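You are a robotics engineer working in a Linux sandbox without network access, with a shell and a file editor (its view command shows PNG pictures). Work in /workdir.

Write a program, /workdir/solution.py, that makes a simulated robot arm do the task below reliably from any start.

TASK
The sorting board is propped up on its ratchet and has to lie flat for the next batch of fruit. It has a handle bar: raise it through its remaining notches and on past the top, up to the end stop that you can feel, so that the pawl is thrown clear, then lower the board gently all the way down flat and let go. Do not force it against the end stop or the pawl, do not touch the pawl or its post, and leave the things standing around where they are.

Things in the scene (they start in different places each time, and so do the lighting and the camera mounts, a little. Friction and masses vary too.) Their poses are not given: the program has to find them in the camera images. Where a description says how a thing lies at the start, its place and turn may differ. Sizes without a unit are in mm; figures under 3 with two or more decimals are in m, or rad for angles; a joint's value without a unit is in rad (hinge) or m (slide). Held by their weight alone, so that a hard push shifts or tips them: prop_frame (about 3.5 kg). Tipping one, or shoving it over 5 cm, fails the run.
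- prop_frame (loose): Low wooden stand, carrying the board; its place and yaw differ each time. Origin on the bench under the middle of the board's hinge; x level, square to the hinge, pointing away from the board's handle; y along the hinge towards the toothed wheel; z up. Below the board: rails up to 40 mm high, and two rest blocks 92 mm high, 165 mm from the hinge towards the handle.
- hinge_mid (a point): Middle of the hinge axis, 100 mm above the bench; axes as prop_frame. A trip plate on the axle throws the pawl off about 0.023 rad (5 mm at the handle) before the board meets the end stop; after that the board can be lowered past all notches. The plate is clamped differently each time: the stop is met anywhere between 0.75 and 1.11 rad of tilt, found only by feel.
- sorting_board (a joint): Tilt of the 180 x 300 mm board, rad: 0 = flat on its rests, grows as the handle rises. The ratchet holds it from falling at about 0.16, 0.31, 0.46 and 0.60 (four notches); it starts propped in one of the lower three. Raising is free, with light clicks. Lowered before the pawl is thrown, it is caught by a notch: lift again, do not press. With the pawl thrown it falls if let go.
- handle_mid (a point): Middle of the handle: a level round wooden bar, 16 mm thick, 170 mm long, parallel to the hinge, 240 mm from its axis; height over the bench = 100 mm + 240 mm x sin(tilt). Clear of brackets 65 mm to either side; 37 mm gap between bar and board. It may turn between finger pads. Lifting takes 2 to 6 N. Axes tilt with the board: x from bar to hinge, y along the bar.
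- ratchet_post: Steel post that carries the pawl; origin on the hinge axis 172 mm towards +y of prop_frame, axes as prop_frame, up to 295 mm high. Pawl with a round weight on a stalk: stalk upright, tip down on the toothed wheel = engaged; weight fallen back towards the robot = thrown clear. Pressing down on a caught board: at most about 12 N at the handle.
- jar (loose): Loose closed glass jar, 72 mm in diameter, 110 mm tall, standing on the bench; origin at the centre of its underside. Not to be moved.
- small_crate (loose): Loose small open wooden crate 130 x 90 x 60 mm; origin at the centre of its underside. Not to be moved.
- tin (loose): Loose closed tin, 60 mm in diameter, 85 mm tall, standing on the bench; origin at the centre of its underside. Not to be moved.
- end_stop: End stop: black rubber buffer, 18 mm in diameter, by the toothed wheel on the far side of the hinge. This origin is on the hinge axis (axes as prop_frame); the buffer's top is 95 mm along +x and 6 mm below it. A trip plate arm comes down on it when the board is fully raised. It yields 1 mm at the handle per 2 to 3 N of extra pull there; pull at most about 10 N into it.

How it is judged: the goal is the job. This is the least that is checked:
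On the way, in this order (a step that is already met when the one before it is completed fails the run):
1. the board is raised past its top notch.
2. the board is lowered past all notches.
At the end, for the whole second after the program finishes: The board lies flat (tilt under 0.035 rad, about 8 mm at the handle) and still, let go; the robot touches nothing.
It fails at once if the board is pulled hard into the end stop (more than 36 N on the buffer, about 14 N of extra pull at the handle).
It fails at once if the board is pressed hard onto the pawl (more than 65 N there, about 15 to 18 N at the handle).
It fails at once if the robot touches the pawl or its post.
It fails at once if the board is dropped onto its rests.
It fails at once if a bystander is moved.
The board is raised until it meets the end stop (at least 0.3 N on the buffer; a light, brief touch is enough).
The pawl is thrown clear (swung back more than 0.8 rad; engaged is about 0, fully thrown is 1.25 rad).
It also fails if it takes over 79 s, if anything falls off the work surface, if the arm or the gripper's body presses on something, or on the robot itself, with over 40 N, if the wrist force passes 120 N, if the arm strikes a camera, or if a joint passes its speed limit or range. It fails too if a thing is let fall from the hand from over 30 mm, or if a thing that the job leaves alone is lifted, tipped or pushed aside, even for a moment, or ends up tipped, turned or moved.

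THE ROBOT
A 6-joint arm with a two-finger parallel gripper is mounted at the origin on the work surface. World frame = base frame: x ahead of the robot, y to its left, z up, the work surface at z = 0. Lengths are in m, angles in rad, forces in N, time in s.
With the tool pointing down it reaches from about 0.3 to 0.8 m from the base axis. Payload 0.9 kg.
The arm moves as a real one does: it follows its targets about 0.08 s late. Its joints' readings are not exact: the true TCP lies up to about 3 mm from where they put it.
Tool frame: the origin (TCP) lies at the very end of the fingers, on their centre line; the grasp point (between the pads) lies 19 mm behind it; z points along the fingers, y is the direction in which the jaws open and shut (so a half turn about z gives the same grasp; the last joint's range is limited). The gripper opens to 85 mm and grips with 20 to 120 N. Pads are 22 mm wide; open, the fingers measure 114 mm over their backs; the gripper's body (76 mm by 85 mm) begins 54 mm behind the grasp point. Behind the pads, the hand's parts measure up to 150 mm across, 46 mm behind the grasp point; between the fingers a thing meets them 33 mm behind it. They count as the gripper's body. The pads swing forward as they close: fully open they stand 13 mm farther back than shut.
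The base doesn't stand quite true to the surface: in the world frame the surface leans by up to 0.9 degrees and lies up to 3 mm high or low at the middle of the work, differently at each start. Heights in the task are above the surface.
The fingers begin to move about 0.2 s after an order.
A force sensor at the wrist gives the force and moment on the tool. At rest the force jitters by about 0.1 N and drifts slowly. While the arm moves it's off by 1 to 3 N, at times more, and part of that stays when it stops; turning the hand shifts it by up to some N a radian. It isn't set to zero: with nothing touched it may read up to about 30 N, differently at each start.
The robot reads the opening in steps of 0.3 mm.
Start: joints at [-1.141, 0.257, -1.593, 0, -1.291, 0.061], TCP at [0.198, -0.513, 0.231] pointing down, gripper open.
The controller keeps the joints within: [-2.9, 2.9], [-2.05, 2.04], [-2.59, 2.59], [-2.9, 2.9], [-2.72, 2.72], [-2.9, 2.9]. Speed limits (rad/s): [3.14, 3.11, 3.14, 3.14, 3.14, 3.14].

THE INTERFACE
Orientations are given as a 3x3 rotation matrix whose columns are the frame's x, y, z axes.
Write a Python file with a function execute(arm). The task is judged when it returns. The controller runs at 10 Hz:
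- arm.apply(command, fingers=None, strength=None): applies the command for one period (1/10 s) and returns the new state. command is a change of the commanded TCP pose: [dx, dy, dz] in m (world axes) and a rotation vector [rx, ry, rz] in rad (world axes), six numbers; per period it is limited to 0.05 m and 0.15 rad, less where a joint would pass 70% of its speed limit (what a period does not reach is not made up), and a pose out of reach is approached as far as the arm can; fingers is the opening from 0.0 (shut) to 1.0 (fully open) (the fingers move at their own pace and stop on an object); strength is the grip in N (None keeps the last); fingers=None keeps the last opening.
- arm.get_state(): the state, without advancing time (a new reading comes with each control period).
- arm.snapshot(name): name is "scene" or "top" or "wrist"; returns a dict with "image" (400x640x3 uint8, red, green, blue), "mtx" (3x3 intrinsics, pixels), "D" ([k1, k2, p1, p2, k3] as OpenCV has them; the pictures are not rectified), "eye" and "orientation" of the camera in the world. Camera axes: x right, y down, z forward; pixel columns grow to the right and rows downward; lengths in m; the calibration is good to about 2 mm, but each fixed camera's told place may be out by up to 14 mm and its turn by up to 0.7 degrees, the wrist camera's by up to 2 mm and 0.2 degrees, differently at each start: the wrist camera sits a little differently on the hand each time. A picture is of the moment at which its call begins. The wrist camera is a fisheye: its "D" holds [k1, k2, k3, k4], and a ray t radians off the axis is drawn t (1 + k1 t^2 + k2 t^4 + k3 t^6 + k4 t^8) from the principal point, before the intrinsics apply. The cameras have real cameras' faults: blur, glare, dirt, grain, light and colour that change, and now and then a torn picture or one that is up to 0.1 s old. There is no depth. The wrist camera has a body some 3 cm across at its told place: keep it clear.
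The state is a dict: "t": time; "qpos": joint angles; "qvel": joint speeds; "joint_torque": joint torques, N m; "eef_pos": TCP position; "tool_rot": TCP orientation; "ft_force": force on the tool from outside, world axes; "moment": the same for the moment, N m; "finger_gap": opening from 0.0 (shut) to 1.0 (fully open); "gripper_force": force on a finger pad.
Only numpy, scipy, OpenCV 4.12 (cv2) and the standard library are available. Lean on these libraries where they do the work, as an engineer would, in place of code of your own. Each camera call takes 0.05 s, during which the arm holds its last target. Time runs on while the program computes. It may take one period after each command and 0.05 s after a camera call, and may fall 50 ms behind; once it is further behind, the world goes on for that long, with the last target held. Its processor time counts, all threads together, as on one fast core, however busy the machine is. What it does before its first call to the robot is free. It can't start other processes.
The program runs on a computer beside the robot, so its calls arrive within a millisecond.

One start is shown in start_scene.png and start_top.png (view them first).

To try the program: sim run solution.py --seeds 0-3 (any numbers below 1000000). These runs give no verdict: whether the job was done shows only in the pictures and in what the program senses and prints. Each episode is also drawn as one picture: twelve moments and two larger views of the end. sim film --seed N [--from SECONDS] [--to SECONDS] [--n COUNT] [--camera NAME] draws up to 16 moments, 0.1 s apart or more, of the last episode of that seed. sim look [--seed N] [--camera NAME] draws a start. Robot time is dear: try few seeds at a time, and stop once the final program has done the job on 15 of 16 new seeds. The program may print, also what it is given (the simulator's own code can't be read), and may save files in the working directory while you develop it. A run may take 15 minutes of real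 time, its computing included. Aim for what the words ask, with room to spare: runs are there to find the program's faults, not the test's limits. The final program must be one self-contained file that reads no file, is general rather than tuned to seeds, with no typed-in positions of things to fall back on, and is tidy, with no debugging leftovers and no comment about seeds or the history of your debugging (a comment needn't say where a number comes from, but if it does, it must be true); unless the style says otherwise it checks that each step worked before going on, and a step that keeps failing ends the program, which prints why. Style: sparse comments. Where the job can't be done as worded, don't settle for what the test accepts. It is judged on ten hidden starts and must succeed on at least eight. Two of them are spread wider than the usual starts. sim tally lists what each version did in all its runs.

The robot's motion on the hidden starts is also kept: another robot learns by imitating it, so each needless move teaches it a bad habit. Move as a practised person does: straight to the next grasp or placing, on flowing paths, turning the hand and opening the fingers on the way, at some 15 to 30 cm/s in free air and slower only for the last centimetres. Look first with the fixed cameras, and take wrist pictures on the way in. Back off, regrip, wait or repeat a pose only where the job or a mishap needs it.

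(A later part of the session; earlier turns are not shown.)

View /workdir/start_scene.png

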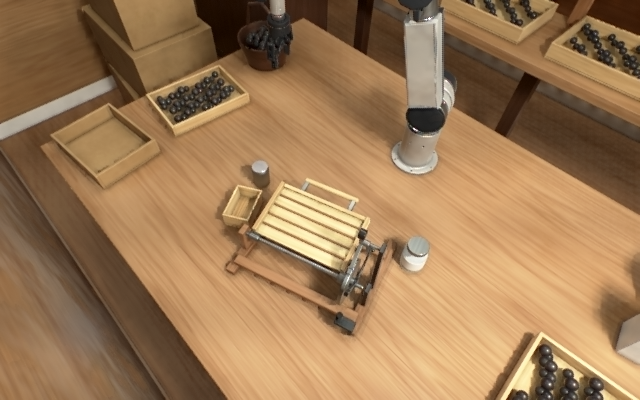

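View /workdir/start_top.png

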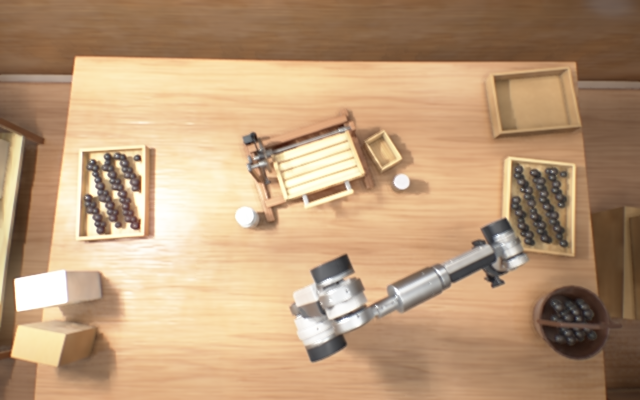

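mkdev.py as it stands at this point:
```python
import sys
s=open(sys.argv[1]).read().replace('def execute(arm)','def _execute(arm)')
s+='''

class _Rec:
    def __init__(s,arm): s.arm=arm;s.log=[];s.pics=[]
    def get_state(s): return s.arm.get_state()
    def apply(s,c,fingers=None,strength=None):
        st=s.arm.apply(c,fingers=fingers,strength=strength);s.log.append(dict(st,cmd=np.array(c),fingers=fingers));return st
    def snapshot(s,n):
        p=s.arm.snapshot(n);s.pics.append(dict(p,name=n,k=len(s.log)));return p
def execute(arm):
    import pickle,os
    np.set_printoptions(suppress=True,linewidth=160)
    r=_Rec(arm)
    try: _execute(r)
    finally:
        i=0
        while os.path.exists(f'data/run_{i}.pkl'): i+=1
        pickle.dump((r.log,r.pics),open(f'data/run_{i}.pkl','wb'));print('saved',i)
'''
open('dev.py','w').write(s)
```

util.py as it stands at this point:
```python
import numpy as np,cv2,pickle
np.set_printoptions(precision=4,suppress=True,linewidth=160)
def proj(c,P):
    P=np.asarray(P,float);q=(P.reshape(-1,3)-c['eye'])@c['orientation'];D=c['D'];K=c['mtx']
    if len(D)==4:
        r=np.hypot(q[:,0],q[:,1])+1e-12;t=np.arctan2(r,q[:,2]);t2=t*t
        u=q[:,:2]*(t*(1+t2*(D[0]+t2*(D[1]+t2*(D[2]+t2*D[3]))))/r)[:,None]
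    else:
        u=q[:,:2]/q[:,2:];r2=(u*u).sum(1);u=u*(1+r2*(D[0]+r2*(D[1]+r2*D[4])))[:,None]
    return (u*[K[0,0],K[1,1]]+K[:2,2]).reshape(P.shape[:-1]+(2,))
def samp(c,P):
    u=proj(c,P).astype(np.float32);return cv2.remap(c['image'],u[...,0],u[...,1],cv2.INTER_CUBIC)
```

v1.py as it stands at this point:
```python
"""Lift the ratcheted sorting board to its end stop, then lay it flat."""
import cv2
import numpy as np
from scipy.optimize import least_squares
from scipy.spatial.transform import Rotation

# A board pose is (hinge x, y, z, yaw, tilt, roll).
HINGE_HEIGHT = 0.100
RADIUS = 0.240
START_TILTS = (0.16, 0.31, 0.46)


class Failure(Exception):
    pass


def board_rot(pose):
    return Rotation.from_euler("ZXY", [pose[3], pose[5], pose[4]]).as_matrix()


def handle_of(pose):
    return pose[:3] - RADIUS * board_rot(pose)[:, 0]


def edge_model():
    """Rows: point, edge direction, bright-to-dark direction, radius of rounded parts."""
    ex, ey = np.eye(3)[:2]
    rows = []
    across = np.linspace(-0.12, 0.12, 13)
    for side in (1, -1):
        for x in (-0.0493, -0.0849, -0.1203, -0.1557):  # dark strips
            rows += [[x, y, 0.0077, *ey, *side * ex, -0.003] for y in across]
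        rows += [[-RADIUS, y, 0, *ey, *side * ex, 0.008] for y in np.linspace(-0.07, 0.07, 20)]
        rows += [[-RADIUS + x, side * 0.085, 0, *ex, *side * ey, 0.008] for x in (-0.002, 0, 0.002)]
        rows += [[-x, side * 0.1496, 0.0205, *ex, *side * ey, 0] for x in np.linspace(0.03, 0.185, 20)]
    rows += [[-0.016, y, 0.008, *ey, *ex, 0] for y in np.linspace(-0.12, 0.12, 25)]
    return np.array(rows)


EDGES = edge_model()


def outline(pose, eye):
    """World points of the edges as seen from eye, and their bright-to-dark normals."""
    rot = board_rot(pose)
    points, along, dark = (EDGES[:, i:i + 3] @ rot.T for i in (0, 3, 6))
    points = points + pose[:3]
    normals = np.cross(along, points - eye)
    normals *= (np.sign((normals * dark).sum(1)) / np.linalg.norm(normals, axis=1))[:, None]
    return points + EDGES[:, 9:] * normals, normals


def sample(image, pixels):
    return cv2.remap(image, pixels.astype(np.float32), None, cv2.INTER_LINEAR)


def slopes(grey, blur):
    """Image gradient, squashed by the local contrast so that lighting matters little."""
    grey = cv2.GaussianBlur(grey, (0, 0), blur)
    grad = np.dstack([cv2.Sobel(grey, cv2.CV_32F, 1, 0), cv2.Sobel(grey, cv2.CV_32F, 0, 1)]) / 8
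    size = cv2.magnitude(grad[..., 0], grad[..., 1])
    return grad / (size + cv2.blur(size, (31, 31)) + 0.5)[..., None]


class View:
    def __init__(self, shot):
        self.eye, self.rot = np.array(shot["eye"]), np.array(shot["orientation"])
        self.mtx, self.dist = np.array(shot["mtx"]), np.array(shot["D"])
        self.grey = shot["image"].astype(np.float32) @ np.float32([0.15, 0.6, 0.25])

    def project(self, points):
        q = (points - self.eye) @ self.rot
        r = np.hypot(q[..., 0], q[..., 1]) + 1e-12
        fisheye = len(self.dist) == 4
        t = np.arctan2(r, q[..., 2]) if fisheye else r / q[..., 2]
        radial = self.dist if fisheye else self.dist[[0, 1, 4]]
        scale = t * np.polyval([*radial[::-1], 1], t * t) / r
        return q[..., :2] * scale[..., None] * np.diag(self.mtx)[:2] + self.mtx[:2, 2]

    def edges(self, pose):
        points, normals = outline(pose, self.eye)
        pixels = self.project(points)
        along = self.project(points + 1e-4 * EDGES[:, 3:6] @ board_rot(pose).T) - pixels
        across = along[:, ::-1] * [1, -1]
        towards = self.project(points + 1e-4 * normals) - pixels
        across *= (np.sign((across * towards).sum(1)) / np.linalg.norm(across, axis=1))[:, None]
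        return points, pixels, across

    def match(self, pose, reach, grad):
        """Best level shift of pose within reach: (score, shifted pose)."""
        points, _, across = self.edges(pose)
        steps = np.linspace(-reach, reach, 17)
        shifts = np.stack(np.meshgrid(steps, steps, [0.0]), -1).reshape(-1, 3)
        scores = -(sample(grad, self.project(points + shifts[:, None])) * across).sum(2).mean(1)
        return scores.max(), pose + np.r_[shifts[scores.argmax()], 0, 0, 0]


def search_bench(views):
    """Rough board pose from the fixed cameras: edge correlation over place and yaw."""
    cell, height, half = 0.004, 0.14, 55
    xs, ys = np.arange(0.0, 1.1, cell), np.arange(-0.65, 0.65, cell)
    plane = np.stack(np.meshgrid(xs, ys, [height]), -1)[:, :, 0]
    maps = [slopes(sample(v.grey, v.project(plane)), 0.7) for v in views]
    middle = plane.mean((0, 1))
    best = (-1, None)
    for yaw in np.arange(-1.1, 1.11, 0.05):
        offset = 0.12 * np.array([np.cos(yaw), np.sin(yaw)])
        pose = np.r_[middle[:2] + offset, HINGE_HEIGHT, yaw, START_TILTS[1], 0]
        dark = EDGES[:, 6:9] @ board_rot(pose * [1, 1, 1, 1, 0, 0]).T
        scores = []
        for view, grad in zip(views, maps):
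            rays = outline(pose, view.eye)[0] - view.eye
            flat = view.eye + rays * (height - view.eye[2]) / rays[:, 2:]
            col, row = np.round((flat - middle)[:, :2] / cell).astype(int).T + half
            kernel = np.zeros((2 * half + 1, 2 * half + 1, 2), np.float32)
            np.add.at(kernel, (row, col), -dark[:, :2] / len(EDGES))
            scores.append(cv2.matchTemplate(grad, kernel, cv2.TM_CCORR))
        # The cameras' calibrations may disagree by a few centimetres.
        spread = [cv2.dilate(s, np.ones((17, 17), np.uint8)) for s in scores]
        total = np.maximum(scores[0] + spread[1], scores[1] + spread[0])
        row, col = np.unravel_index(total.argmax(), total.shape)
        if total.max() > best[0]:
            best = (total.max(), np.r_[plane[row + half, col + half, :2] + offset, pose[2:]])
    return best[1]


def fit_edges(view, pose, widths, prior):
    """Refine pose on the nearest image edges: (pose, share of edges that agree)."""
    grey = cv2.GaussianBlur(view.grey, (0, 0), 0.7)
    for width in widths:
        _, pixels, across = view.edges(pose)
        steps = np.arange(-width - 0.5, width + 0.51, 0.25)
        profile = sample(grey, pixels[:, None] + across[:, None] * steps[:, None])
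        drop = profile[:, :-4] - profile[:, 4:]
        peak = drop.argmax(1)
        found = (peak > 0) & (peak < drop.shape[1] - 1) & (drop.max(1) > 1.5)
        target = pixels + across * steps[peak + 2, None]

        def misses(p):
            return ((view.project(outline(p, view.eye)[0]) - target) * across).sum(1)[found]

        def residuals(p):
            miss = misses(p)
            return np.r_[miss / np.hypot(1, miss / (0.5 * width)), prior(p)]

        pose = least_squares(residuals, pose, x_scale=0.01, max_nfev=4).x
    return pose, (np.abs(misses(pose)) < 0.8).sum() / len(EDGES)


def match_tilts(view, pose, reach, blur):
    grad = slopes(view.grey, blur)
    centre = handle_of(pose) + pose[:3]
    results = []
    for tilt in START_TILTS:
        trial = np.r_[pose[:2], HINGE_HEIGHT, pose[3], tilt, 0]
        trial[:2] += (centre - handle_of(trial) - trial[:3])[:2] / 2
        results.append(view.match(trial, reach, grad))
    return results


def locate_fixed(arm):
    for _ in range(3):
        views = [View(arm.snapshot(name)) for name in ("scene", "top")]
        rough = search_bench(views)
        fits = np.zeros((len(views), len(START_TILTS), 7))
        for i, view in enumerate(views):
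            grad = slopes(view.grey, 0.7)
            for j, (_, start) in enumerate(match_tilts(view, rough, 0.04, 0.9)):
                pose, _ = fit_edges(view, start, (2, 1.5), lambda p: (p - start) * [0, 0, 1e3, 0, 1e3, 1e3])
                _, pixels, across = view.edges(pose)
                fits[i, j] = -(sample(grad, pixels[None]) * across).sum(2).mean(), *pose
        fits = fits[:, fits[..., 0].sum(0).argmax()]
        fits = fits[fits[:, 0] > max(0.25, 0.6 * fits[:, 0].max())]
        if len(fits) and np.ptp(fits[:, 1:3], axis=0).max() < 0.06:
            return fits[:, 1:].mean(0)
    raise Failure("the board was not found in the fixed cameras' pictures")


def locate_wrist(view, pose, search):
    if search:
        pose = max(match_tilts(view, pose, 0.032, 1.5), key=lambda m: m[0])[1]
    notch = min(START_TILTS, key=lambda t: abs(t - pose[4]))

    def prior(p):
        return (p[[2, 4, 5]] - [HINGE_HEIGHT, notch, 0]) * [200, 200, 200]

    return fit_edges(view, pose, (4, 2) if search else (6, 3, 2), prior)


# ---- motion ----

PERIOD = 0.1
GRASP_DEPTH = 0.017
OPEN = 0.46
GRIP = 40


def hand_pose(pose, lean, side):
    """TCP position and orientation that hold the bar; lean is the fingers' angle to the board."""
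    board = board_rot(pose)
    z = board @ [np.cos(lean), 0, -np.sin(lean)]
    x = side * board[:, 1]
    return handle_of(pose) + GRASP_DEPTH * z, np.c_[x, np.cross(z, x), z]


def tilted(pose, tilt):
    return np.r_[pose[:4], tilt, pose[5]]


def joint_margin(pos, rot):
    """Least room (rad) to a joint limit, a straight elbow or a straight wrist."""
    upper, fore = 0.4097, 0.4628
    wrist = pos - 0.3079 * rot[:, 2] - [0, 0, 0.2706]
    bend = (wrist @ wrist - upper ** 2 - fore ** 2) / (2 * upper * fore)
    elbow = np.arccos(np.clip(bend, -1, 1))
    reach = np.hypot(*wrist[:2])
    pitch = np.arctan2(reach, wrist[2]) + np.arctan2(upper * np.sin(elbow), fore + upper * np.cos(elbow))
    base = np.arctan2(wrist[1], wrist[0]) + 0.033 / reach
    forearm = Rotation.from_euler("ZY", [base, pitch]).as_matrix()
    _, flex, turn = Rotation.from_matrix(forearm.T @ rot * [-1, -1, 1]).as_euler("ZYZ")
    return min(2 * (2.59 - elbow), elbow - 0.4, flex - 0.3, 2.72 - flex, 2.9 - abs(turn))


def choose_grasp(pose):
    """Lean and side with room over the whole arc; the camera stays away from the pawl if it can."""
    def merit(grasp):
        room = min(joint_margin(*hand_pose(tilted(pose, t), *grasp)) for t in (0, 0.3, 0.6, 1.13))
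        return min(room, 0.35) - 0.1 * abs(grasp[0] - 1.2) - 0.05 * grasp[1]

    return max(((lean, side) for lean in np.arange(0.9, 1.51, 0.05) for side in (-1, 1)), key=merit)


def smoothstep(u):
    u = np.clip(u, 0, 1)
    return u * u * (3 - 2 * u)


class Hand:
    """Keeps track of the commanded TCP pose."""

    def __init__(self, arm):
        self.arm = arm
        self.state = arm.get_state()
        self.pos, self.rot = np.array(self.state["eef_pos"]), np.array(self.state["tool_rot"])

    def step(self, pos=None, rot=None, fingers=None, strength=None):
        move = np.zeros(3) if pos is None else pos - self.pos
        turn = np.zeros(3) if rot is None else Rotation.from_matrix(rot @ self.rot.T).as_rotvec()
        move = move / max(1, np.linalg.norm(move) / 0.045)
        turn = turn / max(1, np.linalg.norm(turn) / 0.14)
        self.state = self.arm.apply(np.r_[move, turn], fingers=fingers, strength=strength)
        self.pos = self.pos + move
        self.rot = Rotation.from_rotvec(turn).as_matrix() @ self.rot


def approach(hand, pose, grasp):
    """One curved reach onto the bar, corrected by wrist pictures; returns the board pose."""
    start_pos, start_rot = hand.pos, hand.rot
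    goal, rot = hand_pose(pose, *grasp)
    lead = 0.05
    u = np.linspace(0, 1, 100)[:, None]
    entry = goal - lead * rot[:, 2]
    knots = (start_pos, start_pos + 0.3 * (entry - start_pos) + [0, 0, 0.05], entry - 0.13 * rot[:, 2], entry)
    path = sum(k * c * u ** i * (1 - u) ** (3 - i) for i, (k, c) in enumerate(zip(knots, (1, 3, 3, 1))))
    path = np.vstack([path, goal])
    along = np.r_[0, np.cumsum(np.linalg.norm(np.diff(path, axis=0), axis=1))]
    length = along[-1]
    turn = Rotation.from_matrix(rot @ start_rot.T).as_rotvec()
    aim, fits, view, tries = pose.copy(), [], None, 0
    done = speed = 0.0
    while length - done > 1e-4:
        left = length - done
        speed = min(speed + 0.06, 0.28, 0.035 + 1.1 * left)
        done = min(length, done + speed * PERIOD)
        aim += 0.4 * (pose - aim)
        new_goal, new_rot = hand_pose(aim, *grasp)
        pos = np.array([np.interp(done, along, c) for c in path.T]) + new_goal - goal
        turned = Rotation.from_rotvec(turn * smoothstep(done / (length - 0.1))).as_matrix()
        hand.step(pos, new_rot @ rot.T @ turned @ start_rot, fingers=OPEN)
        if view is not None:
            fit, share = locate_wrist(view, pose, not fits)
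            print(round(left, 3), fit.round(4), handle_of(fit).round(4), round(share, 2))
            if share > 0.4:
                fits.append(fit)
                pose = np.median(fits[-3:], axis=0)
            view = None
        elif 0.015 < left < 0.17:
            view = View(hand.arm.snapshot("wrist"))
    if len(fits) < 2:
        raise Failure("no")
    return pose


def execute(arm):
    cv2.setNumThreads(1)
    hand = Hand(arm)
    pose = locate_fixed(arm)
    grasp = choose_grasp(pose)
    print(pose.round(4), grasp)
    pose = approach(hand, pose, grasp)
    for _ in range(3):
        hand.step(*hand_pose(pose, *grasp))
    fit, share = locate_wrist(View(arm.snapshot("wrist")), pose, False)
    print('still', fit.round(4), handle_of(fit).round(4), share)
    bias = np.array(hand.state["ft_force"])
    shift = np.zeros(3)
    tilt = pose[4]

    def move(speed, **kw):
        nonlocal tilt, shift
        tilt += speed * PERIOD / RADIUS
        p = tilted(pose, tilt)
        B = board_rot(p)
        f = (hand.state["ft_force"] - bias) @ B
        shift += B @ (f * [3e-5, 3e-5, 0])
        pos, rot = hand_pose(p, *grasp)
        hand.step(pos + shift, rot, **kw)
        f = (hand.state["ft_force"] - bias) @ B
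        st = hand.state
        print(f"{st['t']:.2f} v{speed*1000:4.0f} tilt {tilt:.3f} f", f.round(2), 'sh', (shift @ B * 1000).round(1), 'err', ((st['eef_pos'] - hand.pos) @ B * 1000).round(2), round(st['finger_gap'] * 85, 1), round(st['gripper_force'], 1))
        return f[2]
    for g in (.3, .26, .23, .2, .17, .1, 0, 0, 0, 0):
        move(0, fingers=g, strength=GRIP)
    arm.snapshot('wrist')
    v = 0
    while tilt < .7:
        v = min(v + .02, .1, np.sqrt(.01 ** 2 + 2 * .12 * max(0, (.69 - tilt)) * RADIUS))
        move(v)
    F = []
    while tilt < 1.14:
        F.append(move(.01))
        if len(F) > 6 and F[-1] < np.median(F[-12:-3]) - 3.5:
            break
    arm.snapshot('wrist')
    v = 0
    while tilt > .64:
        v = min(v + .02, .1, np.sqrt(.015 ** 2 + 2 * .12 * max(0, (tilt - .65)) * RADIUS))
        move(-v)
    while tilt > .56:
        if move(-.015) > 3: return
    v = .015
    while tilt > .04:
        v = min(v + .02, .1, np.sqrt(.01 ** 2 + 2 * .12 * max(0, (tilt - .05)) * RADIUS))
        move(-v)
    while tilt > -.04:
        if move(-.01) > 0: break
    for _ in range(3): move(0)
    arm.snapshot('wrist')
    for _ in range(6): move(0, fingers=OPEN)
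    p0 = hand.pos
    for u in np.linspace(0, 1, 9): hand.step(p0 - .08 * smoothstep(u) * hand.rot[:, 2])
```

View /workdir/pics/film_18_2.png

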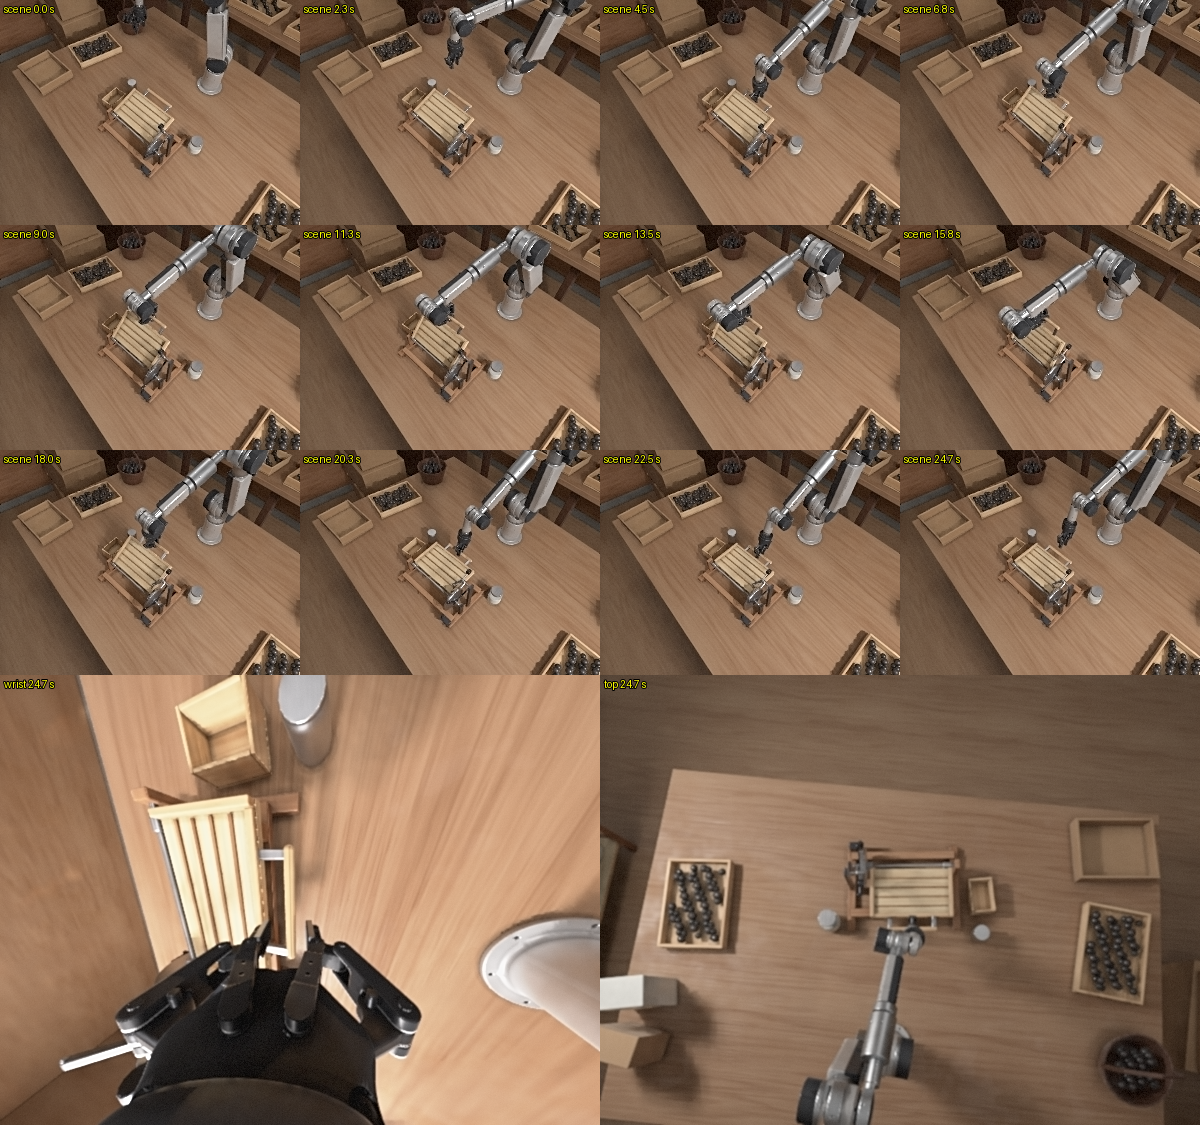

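```bash
cd /workdir; python3 - <<'E'
s=open('v1.py').read()
s=s.replace("    z = board @ [np.cos(lean)","    lean = lean - 1.0 * pose[4]\n    z = board @ [np.cos(lean)").replace("GRIP = 40","GRIP = 20")
s=s.replace("    arm.snapshot('wrist')\n    v = 0\n    while tilt > .64","    move(-.015);move(-.015);[arm.snapshot(n) for n in ('wrist','scene','top')]\n    v = 0.015\n    while tilt > .64")
s=s.replace("if move(-.01) > 0: break","if move(-.005) > 0.5: move(.006);break").replace("tilt > .04:","tilt > .025:").replace("(tilt - .05)","(tilt - .03)")
s=s.replace("F.append(move(.01))","F.append(move(.012))")
s=s.replace("    for _ in range(6): move(0, fingers=OPEN)","    for _ in range(6): move(0, fingers=OPEN)\n    arm.snapshot('scene');arm.snapshot('top')")
open('v2.py','w').write(s)
E
python3 mkdev.py v2.py; sim run dev.py --seeds 2 > o.txt; awk 'NR<40 || NR>100 || NR%4==0' o.txt
```

```text
seed 2: ran (23.18 s, 0.53 s of it while the program computed)
  peaks (forces smoothed over 0.04 s; joint_speed as a share of its limit): {'wrist_N': 45.76, 'joint_speed': 0.28}
  printed:
    [ 0.6637 -0.0086  0.1001  0.114   0.31   -0.    ] (np.float64(1.3500000000000005), -1)
    0.147 [ 0.663  -0.0251  0.0905  0.0976  0.3113  0.0026] [ 0.4357 -0.0476  0.164 ] 0.74
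    0.11 [ 0.6608 -0.0247  0.0926  0.0966  0.3149  0.003 ] [ 0.4337 -0.0469  0.167 ] 0.73
    0.08 [ 0.6609 -0.0247  0.0927  0.0948  0.3144  0.0049] [ 0.4337 -0.0466  0.167 ] 0.73
    0.057 [ 0.6603 -0.0246  0.0933  0.0939  0.3155  0.0034] [ 0.4331 -0.0462  0.1678] 0.71
    0.039 [ 0.6613 -0.0249  0.0926  0.0961  0.3114  0.005 ] [ 0.4339 -0.0472  0.1662] 0.71
    0.024 [ 0.6641 -0.0262  0.0903  0.0923  0.3114  0.0034] [ 0.4366 -0.0475  0.1639] 0.64
    0.012 [ 0.6608 -0.0249  0.093   0.096   0.3134  0.0058] [ 0.4336 -0.0472  0.167 ] 0.65
    still [ 0.6607 -0.025   0.0932  0.0968  0.3138  0.0055] [ 0.4335 -0.0475  0.1672] 0.6093023255813953
    4.83 v   0 tilt 0.311 f [0.12 0.07 0.08] sh [0. 0. 0.] err [-0.03  0.55  0.03] 39.2 0.0
    4.93 v   0 tilt 0.311 f [ 0.01  0.01 -0.01] sh [ 0.  0. -0.] err [-0.05  0.44  0.03] 39.2 0.0
    5.03 v   0 tilt 0.311 f [-0.03  0.18 -0.44] sh [ 0.  0. -0.] err [-0.1   0.15  0.  ] 26.5 0.0
    5.13 v   0 tilt 0.311 f [ 0.04 -0.04 -0.2 ] sh [ 0.  0. -0.] err [-0.16 -0.06 -0.03] 22.1 0.0
    5.23 v   0 tilt 0.311 f [ 0.03  0.01 -0.09] sh [ 0.  0. -0.] err [-0.19 -0.17 -0.04] 19.5 0.0
    5.33 v   0 tilt 0.311 f [ 0.   -0.03 -0.13] sh [ 0.  0. -0.] err [-0.18 -0.23 -0.03] 16.9 0.0
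    5.43 v   0 tilt 0.311 f [-0.33  0.52  0.3 ] sh [ 0.  0. -0.] err [ 0.03 -0.23  0.1 ] 15.1 19.6
    5.53 v   0 tilt 0.311 f [-0.33  0.46  0.26] sh [-0.  0. -0.] err [ 0.03 -0.27  0.11] 15.1 19.6
    5.63 v   0 tilt 0.311 f [-0.38  0.42  0.22] sh [-0.  0. -0.] err [ 0.05 -0.28  0.09] 15.1 19.6
    5.73 v   0 tilt 0.311 f [-0.31  0.49  0.24] sh [-0.  0. -0.] err [ 0.06 -0.29  0.11] 15.1 19.6
    5.88 v  20 tilt 0.320 f [ 1.69  0.04 -0.37] sh [-0.   0.1 -0. ] err [ 0.06 -0.3  -1.89] 15.1 19.5
    5.98 v  40 tilt 0.336 f [ 7.28 -0.72 -3.66] sh [ 0.   0.1 -0. ] err [-0.04 -0.32 -4.05] 15.1 19.6
    6.08 v  60 tilt 0.361 f [ 7.49  2.17 -4.34] sh [ 0.2  0.  -0. ] err [-0.34 -0.35 -5.52] 15.1 19.6
    6.18 v  80 tilt 0.395 f [ 5.99  4.24 -4.31] sh [0.5 0.1 0. ] err [-0.68 -0.46 -7.45] 15.1 19.7
    6.28 v 100 tilt 0.436 f [ 4.68  3.3  -4.78] sh [0.6 0.2 0. ] err [-1.05 -0.64 -9.59] 15.1 19.7
    6.38 v 100 tilt 0.478 f [-0.52  1.27 -5.2 ] sh [0.8 0.3 0.1] err [-1.42 -0.67 -9.92] 15.1 19.9
    6.48 v 100 tilt 0.520 f [-5.68  1.17 -4.77] sh [0.8 0.4 0.1] err [-1.71 -0.71 -9.32] 15.1 20.1
    6.58 v 100 tilt 0.561 f [-5.19  0.01 -4.9 ] sh [0.6 0.4 0.1] err [-1.89 -0.71 -8.12] 15.1 20.0
    6.68 v  87 tilt 0.597 f [-3.7   0.49 -4.83] sh [0.5 0.4 0.1] err [-2.18 -0.68 -5.52] 15.1 19.7
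    6.78 v  74 tilt 0.628 f [-3.69  0.43 -3.94] sh [0.3 0.4 0.2] err [-2.42 -0.68 -4.04] 15.1 19.7
    6.88 v  61 tilt 0.653 f [-4.19  0.65 -3.53] sh [0.2 0.4 0.2] err [-2.57 -0.66 -3.31] 15.1 19.6
    6.98 v  47 tilt 0.673 f [-6.9   0.67 -3.59] sh [0.1 0.5 0.2] err [-2.66 -0.65 -2.42] 15.1 19.7
    7.08 v  33 tilt 0.687 f [-4.91  0.75 -4.04] sh [-0.1  0.5  0.2] err [-2.62 -0.66 -1.39] 15.1 19.5
    7.18 v  17 tilt 0.694 f [-4.97  0.92 -3.51] sh [-0.2  0.5  0.2] err [-2.63 -0.67 -0.2 ] 15.1 19.5
    7.28 v  10 tilt 0.698 f [-3.55  0.53 -3.94] sh [-0.4  0.5  0.2] err [-2.52 -0.69  0.42] 15.1 19.4
    7.38 v  10 tilt 0.702 f [-4.24  0.85 -3.84] sh [-0.5  0.5  0.2] err [-2.46 -0.72  0.4 ] 15.1 19.5
    7.48 v  12 tilt 0.707 f [-3.46  0.67 -4.11] sh [-0.6  0.6  0.2] err [-2.38 -0.75  0.19] 15.1 19.5
    7.58 v  12 tilt 0.712 f [-6.21  0.45 -3.6 ] sh [-0.7  0.6  0.2] err [-2.32 -0.73 -0.01] 15.1 19.6
    7.98 v  12 tilt 0.732 f [-4.66 -0.11 -3.93] sh [-1.3  0.6  0.1] err [-1.94 -0.73 -0.08] 15.1 19.5
    8.38 v  12 tilt 0.752 f [-4.95 -0.2  -3.89] sh [-1.8  0.6  0.1] err [-1.58 -0.7  -0.15] 15.1 19.6
    8.78 v  12 tilt 0.772 f [-4.25 -0.46 -4.08] sh [-2.3  0.6  0.1] err [-1.29 -0.62 -0.16] 15.1 19.5
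    9.18 v  12 tilt 0.792 f [-4.18 -0.36 -3.89] sh [-2.8  0.5  0. ] err [-1.03 -0.54 -0.19] 15.1 19.5
    9.58 v  12 tilt 0.812 f [-3.66 -0.48 -3.84] sh [-3.3  0.5 -0. ] err [-0.75 -0.49 -0.23] 15.1 19.5
    9.98 v  12 tilt 0.832 f [-3.23 -0.85 -3.92] sh [-3.8  0.5 -0.1] err [-0.48 -0.39 -0.24] 15.1 19.4
    10.38 v  12 tilt 0.852 f [-2.88 -0.41 -3.73] sh [-4.1  0.4 -0.2] err [-0.31 -0.29 -0.3 ] 15.1 19.4
    10.78 v  12 tilt 0.872 f [-1.39 -0.3  -3.49] sh [-4.4  0.4 -0.3] err [-0.24 -0.24 -0.31] 15.1 19.5
    11.18 v  12 tilt 0.892 f [-0.42  0.18 -3.3 ] sh [-4.7  0.3 -0.4] err [-0.24 -0.17 -0.33] 15.1 19.5
    11.58 v  12 tilt 0.912 f [-0.78  0.85 -4.07] sh [-4.7  0.4 -0.5] err [-0.41 -0.21 -0.44] 15.1 19.5
    11.98 v  12 tilt 0.932 f [-2.7   1.36 -3.5 ] sh [-4.9  0.5 -0.5] err [-0.47 -0.31 -0.41] 15.1 19.6
    12.38 v  12 tilt 0.952 f [-3.78  0.92 -3.27] sh [-5.1  0.6 -0.6] err [-0.41 -0.41 -0.45] 15.1 19.6
    12.78 v  12 tilt 0.972 f [-1.64  0.58 -3.2 ] sh [-5.4  0.7 -0.8] err [-0.28 -0.39 -0.49] 15.1 19.7
    13.18 v  12 tilt 0.992 f [-0.96 -0.34 -3.64] sh [-5.5  0.7 -0.9] err [-0.4  -0.35 -0.45] 15.1 19.5
    13.58 v  12 tilt 1.012 f [-2.   -0.14 -3.73] sh [-5.7  0.7 -1. ] err [-0.48 -0.29 -0.38] 15.1 19.5
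    13.68 v  12 tilt 1.017 f [-2.58  0.73 -3.21] sh [-5.7  0.7 -1. ] err [-0.5  -0.29 -0.41] 15.1 19.6
    13.78 v  12 tilt 1.022 f [-1.79  0.19 -3.27] sh [-5.8  0.7 -1. ] err [-0.46 -0.3  -0.35] 15.1 19.5
    13.88 v  12 tilt 1.027 f [-3.04  0.63 -3.02] sh [-5.8  0.7 -1.1] err [-0.47 -0.31 -0.48] 15.1 19.5
    13.98 v  12 tilt 1.032 f [-1.87  0.29 -3.3 ] sh [-5.9  0.8 -1.1] err [-0.41 -0.31 -0.34] 15.1 19.5
    14.08 v  12 tilt 1.037 f [-4.88  0.69 -3.96] sh [-6.   0.8 -1.1] err [-0.43 -0.3  -0.51] 15.1 19.7
    14.18 v  12 tilt 1.042 f [-1.63  0.2  -2.95] sh [-6.1  0.8 -1.1] err [-0.36 -0.31 -0.35] 15.1 19.4
    14.28 v  12 tilt 1.047 f [-2.01  0.52 -3.31] sh [-6.2  0.8 -1.2] err [-0.35 -0.3  -0.55] 15.1 19.6
    14.38 v  12 tilt 1.052 f [-1.31  0.2  -3.08] sh [-6.2  0.8 -1.2] err [-0.37 -0.3  -0.37] 15.1 19.5
    14.48 v  12 tilt 1.057 f [-1.4   0.29 -3.73] sh [-6.2  0.8 -1.2] err [-0.35 -0.3  -0.61] 15.1 19.5
    14.58 v  12 tilt 1.062 f [-2.33  0.68 -5.09] sh [-6.3  0.8 -1.3] err [-0.38 -0.33 -0.95] 15.1 19.5
    14.68 v  12 tilt 1.067 f [-2.63  0.31 -6.13] sh [-6.3  0.8 -1.3] err [-0.34 -0.32 -1.46] 15.1 19.6
    14.78 v  12 tilt 1.072 f [-2.87  0.37 -7.65] sh [-6.4  0.9 -1.3] err [-0.29 -0.34 -2.02] 15.1 19.6
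    14.88 v -15 tilt 1.066 f [-2.07 -0.02 -7.21] sh [-6.5  0.9 -1.3] err [-0.18 -0.37 -0.25] 15.1 19.5
    14.98 v -15 tilt 1.060 f [-3.28 -0.1  -6.49] sh [-6.6  0.9 -1.3] err [-0.09 -0.36  1.22] 15.1 19.7
    15.23 v -35 tilt 1.045 f [-8.73 -0.27 -3.63] sh [-6.7  0.9 -1.2] err [ 0.12 -0.37  3.26] 15.1 20.1
    15.33 v -55 tilt 1.022 f [-4.74 -2.29 -0.81] sh [-7.   0.9 -1. ] err [ 0.49 -0.34  6.31] 15.1 19.8
    15.43 v -75 tilt 0.991 f [-2.16 -6.75  0.14] sh [-7.2  0.8 -0.8] err [ 0.77 -0.3   7.9 ] 15.1 19.7
    15.53 v -95 tilt 0.951 f [-2.12 -4.04 -0.19] sh [-7.3  0.6 -0.5] err [ 1.   -0.2   9.49] 15.1 19.7
    15.63 v-100 tilt 0.910 f [ 0.38 -3.55  0.34] sh [-7.3  0.5 -0.2] err [ 0.89 -0.21  9.2 ] 15.1 19.7
    15.73 v-100 tilt 0.868 f [ 5.83 -3.98  0.92] sh [-7.3  0.4  0.1] err [ 0.67 -0.2   8.19] 15.1 19.6
    15.83 v-100 tilt 0.826 f [ 5.67 -2.82  0.58] sh [-7.1  0.2  0.4] err [ 0.4  -0.13  7.78] 15.1 19.6
    15.93 v-100 tilt 0.785 f [ 4.96 -2.85  0.72] sh [-6.9  0.2  0.7] err [ 0.14 -0.14  7.68] 15.1 19.6
    16.03 v -89 tilt 0.747 f [ 3.91 -3.11 -0.12] sh [-6.8  0.1  1. ] err [-0.11 -0.12  6.71] 15.1 19.5
    16.13 v -76 tilt 0.716 f [ 3.86 -2.06 -0.57] sh [-6.6 -0.   1.2] err [-0.28 -0.08  5.7 ] 15.1 19.6
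    16.23 v -63 tilt 0.689 f [ 1.84 -2.38  0.2 ] sh [-6.5 -0.1  1.4] err [-0.44 -0.06  4.68] 15.1 19.6
    16.33 v -50 tilt 0.668 f [ 0.03 -1.02 -0.13] sh [-6.4 -0.2  1.5] err [-0.5  -0.03  3.69] 15.1 19.6
    16.43 v -36 tilt 0.653 f [-0.32 -0.41 -0.12] sh [-6.4 -0.2  1.6] err [-0.49 -0.05  2.64] 15.1 19.7
    16.53 v -21 tilt 0.645 f [ 0.59 -0.57 -0.3 ] sh [-6.3 -0.2  1.6] err [-0.35 -0.03  1.68] 15.1 19.7
    16.63 v -15 tilt 0.639 f [-0.57  0.65 -0.4 ] sh [-6.3 -0.2  1.7] err [-0.39 -0.06  1.28] 15.1 19.8
    16.73 v -15 tilt 0.632 f [-0.86  0.1  -0.34] sh [-6.3 -0.2  1.7] err [-0.32 -0.06  1.37] 15.1 19.8
    16.83 v -15 tilt 0.626 f [ 0.5   0.27 -0.59] sh [-6.3 -0.2  1.8] err [-0.21 -0.08  1.42] 15.1 19.8
    16.93 v -15 tilt 0.620 f [ 0.1   0.39 -0.23] sh [-6.3 -0.2  1.8] err [-0.19 -0.1   1.49] 15.1 19.8
    17.03 v -15 tilt 0.614 f [ 1.35  0.54 -0.86] sh [-6.3 -0.2  1.8] err [-0.23 -0.13  1.47] 15.1 19.7
    17.13 v -15 tilt 0.607 f [ 0.72  1.35 -0.65] sh [-6.3 -0.2  1.9] err [-0.23 -0.16  1.47] 15.1 19.8
    17.23 v -15 tilt 0.601 f [ 0.51  1.49 -0.62] sh [-6.2 -0.1  1.9] err [-0.29 -0.21  1.45] 15.1 19.7
    17.33 v -15 tilt 0.595 f [ 0.25  1.65 -0.41] sh [-6.2 -0.1  2. ] err [-0.25 -0.27  1.44] 15.1 19.7
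    17.43 v -15 tilt 0.589 f [ 0.22  1.14 -0.76] sh [-6.2 -0.   2. ] err [-0.3  -0.33  1.46] 15.1 19.7
    17.53 v -15 tilt 0.582 f [ 0.42  0.9  -0.41] sh [-6.2  0.   2. ] err [-0.27 -0.36  1.48] 15.1 19.7
    17.63 v -15 tilt 0.576 f [ 0.02  0.41 -0.47] sh [-6.1  0.   2.1] err [-0.31 -0.39  1.46] 15.1 19.7
    17.73 v -15 tilt 0.570 f [-0.04  0.69 -0.53] sh [-6.1  0.   2.1] err [-0.26 -0.41  1.46] 15.1 19.7
    17.83 v -15 tilt 0.564 f [-0.01  0.58 -0.54] sh [-6.1  0.1  2.1] err [-0.31 -0.42  1.43] 15.1 19.6
    17.93 v -15 tilt 0.557 f [-0.44 -0.1  -0.53] sh [-6.1  0.1  2.2] err [-0.25 -0.43  1.46] 15.1 19.7
    18.03 v -35 tilt 0.543 f [-0.02 -0.66 -0.01] sh [-6.1  0.1  2.3] err [-0.13 -0.44  2.96] 15.1 19.7
    18.13 v -55 tilt 0.520 f [-0.04  0.06  0.17] sh [-6.   0.1  2.4] err [-0.06 -0.43  4.35] 15.1 19.7
    18.23 v -75 tilt 0.489 f [ 0.96 -0.54  0.42] sh [-5.9  0.1  2.6] err [-0.01 -0.44  5.65] 15.1 19.6
    18.33 v -95 tilt 0.449 f [ 1.4  -0.83 -0.1 ] sh [-5.8  0.   2.8] err [ 0.03 -0.44  6.99] 15.1 19.5
    18.43 v-100 tilt 0.407 f [-0.02 -0.61  0.29] sh [-5.6  0.   3.1] err [ 0.04 -0.44  7.31] 15.1 19.5
    18.53 v-100 tilt 0.366 f [ 3.44 -0.62 -1.32] sh [-5.5  0.   3.3] err [ 0.14 -0.42  7.91] 15.1 19.5
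    18.63 v-100 tilt 0.324 f [ 3.94 -0.8  -0.87] sh [-5.3 -0.   3.5] err [ 0.21 -0.4   9.36] 15.1 19.5
    18.73 v-100 tilt 0.282 f [ 2.57 -0.27 -0.16] sh [-5.  -0.   3.7] err [ 0.24 -0.37  9.42] 15.1 19.6
    18.83 v-100 tilt 0.241 f [ 3.6  -0.67 -0.72] sh [-4.8 -0.   3.9] err [ 0.28 -0.36  8.51] 15.1 19.5
    18.93 v-100 tilt 0.199 f [ 3.53 -0.51 -0.76] sh [-4.5 -0.1  4.1] err [ 0.33 -0.32  7.88] 15.1 19.5
    19.03 v -99 tilt 0.158 f [ 3.39 -0.25 -1.27] sh [-4.2 -0.1  4.3] err [ 0.42 -0.29  7.58] 15.1 19.6
    19.13 v -86 tilt 0.122 f [ 3.71 -0.09 -0.5 ] sh [-3.9 -0.1  4.5] err [ 0.5  -0.24  6.57] 15.1 19.6
    19.23 v -73 tilt 0.091 f [ 5.58  0.24 -0.91] sh [-3.7 -0.1  4.6] err [ 0.57 -0.23  5.64] 15.1 19.6
    19.33 v -60 tilt 0.066 f [ 5.28  0.45 -1.25] sh [-3.4 -0.1  4.7] err [ 0.57 -0.2   4.72] 15.1 19.6
    19.43 v -47 tilt 0.047 f [ 5.36  1.24 -1.12] sh [-3.2 -0.1  4.7] err [ 0.57 -0.18  3.78] 15.1 19.6
    19.53 v -33 tilt 0.033 f [ 5.27  1.1  -1.34] sh [-2.9 -0.   4.8] err [ 0.54 -0.19  2.76] 15.1 19.6
    19.63 v -17 tilt 0.026 f [-7.93  3.65 33.91] sh [-2.7 -0.   4.8] err [ 0.55 -0.27  2.46] 15.1 23.0
    19.73 v -10 tilt 0.022 f [-11.77   4.29  35.77] sh [-3.   0.1  4.8] err [ 0.83 -0.42  3.29] 15.1 23.2
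    19.83 v  -5 tilt 0.020 f [-14.57   5.04  38.34] sh [-3.3  0.2  4.8] err [ 1.23 -0.54  3.75] 15.1 23.5
    19.93 v   6 tilt 0.022 f [-14.9    5.33  41.87] sh [-3.7  0.4  4.8] err [ 1.66 -0.68  3.09] 15.1 23.8
    20.03 v   0 tilt 0.022 f [-13.62   5.28  43.35] sh [-4.2  0.5  4.8] err [ 2.09 -0.86  3.1 ] 15.1 23.9
    20.13 v   0 tilt 0.022 f [-11.79   3.26  41.49] sh [-4.6  0.7  4.8] err [ 2.54 -1.08  2.82] 15.1 23.9
    20.23 v   0 tilt 0.022 f [-11.4    3.41  42.6 ] sh [-5.   0.8  4.8] err [ 2.94 -1.17  2.83] 15.1 24.0
    20.38 v   0 tilt 0.022 f [-9.36  3.34 39.6 ] sh [-5.3  0.9  4.8] err [ 3.24 -1.27  2.85] 15.1 23.7
    20.48 v   0 tilt 0.022 f [-7.26  3.6  37.41] sh [-5.6  1.   4.8] err [ 3.5  -1.38  2.87] 15.1 23.4
    20.58 v   0 tilt 0.022 f [-0.95  0.   -1.63] sh [-5.8  1.1  4.8] err [-0.83 -0.79 -0.84] 28.3 0.0
    20.68 v   0 tilt 0.022 f [-0.09 -0.08 -0.3 ] sh [-5.8  1.1  4.8] err [-1.78 -0.63 -1.57] 39.0 0.0
    20.78 v   0 tilt 0.022 f [-0.27 -0.13 -0.52] sh [-5.8  1.1  4.8] err [-1.75 -0.65 -1.56] 39.2 0.0
    20.88 v   0 tilt 0.022 f [-0.29 -0.14 -0.44] sh [-5.8  1.1  4.8] err [-1.79 -0.62 -1.6 ] 39.2 0.0
    saved 1
seed 2 drawn, picture: /workdir/pics/film_19_2.png
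1 run
```

```bash
cd /workdir; python3 -c "
from util import *
log,pics=pickle.load(open('data/run_1.pkl','rb'))
S=[p for p in pics if p['name']=='scene'];T=[p for p in pics if p['name']=='top']
r=lambda a:cv2.resize(a[...,::-1],None,fx=5,fy=5,interpolation=cv2.INTER_CUBIC)
cv2.imwrite('z1.png',np.vstack([np.hstack([r(p['image'][190:320,270:390]) for p in S]),np.hstack([r(p['image'][90:220,240:360]) for p in T])]))"
```

View /workdir/z1.png

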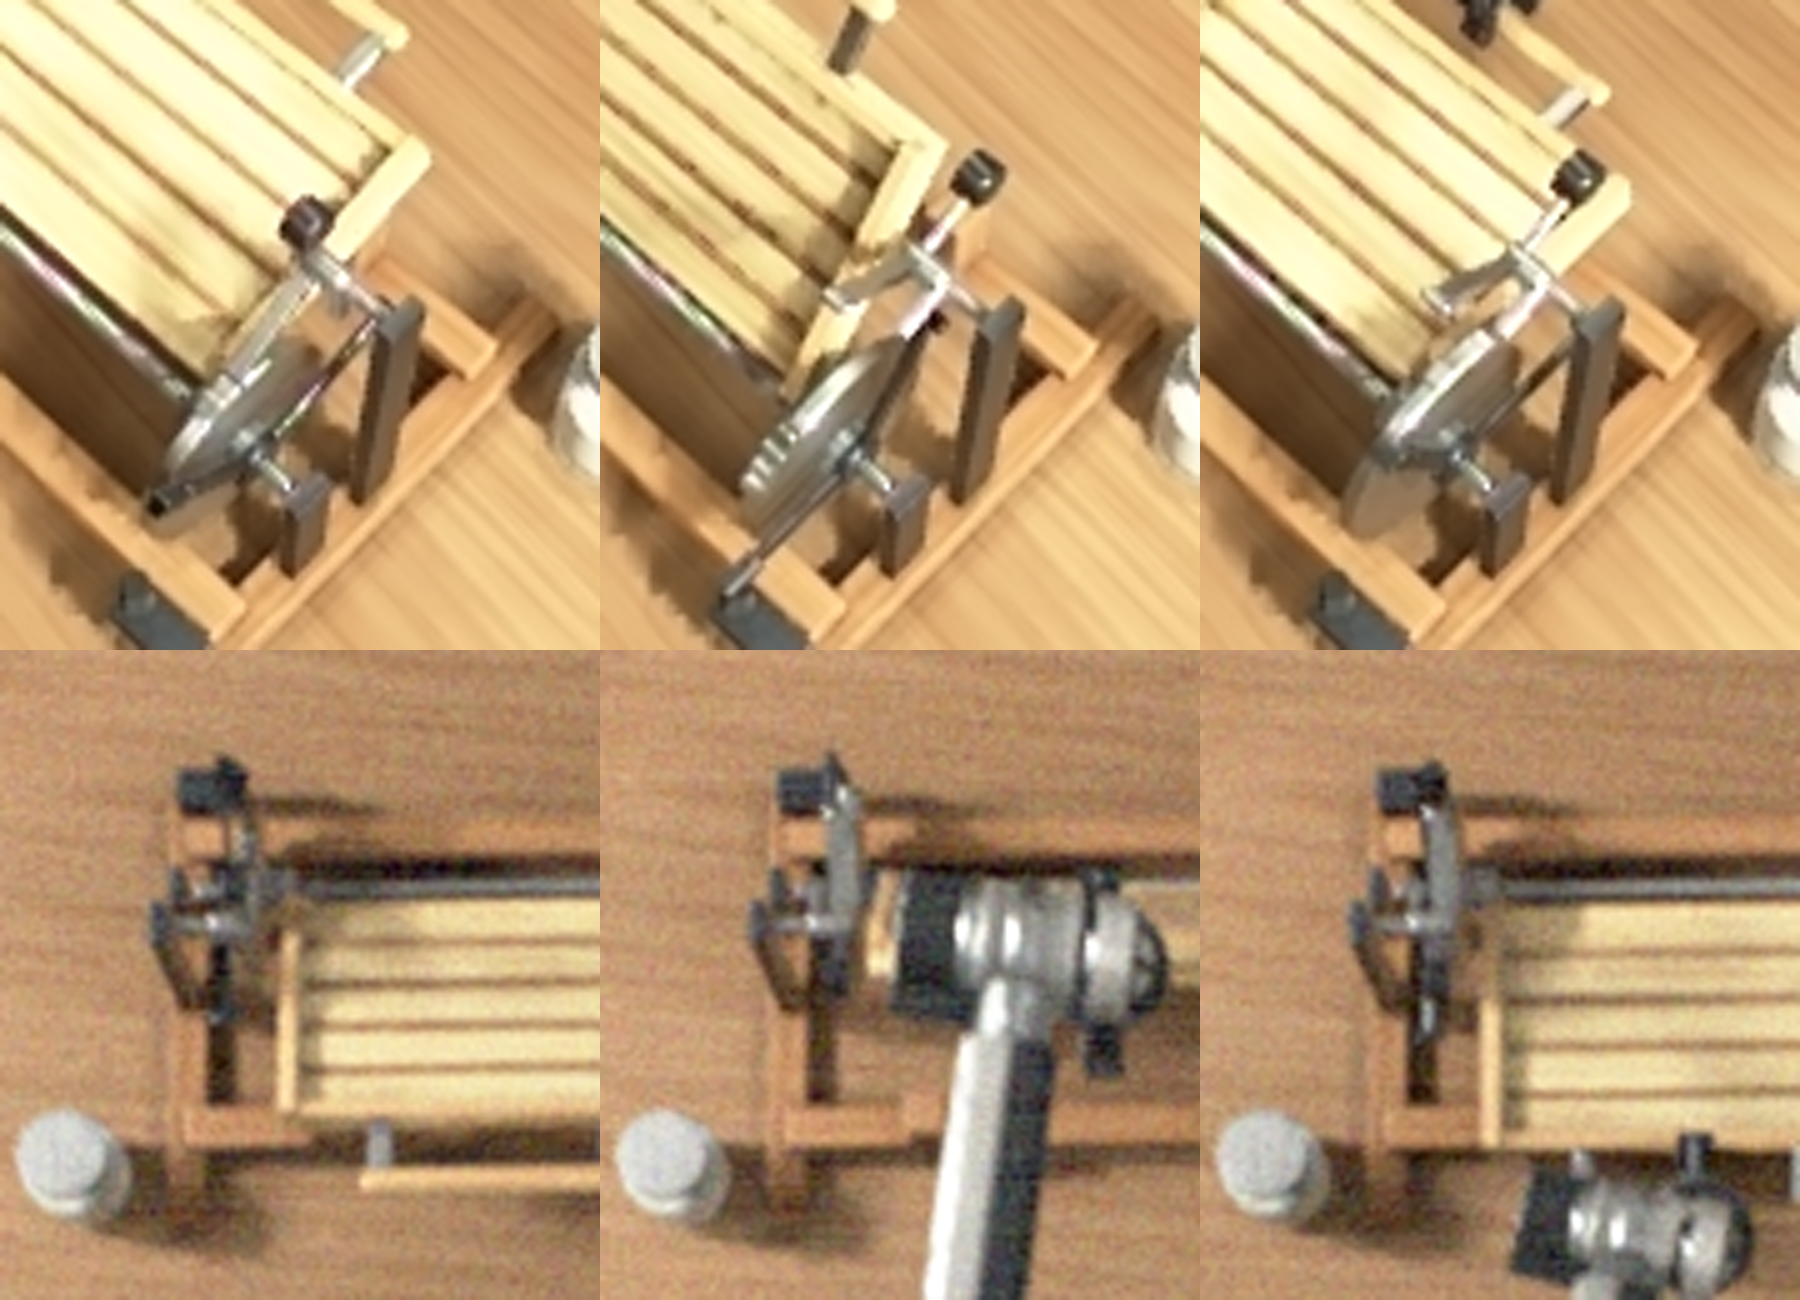

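```bash
cd /workdir; cat > t3.py <<'E'
from v1 import *
import pickle
np.set_printoptions(precision=4,suppress=True)
class A:
    def __init__(s,d): s.d=d
    def snapshot(s,n): return s.d[n]
O=[]
for i,px in ((2,(330.8,233.6)),(7,(317.8,253.2)),(9,(351.8,219.2)),(8,(301,235))):
    d=pickle.load(open(f'data/start_{i}.pkl','rb'));p=locate_fixed(A(d));v=View(d['scene'])
    st=v.match(p,.03,slopes(v.grey,.9))[1];p,_=fit_edges(v,st,(2,1.5),lambda p:(p-st)*[0,0,1e3,0,1e3,1e3]);O.append((v,tilted(p,0),np.array(px)))
f=lambda x,o:o[0].project(o[1][:3]+board_rot(o[1])@x)-o[2]
r=least_squares(lambda x:np.concatenate([f(x,o) for o in O]),[0,.17,.15]);print(r.x,r.fun)
r2=least_squares(lambda x:f(np.array([x[0],r.x[1],x[1]]),(*O[0][:2],np.array([345.2,224.6]))),[0,.15]);print(r2.x)
E
python3 t3.py
```

```text
[-0.0494  0.1677  0.176 ] [ 1.7871  2.6459  0.996  -0.3976 -0.9147 -0.137  -1.3145 -1.8123]
[-0.0973  0.1738]
```

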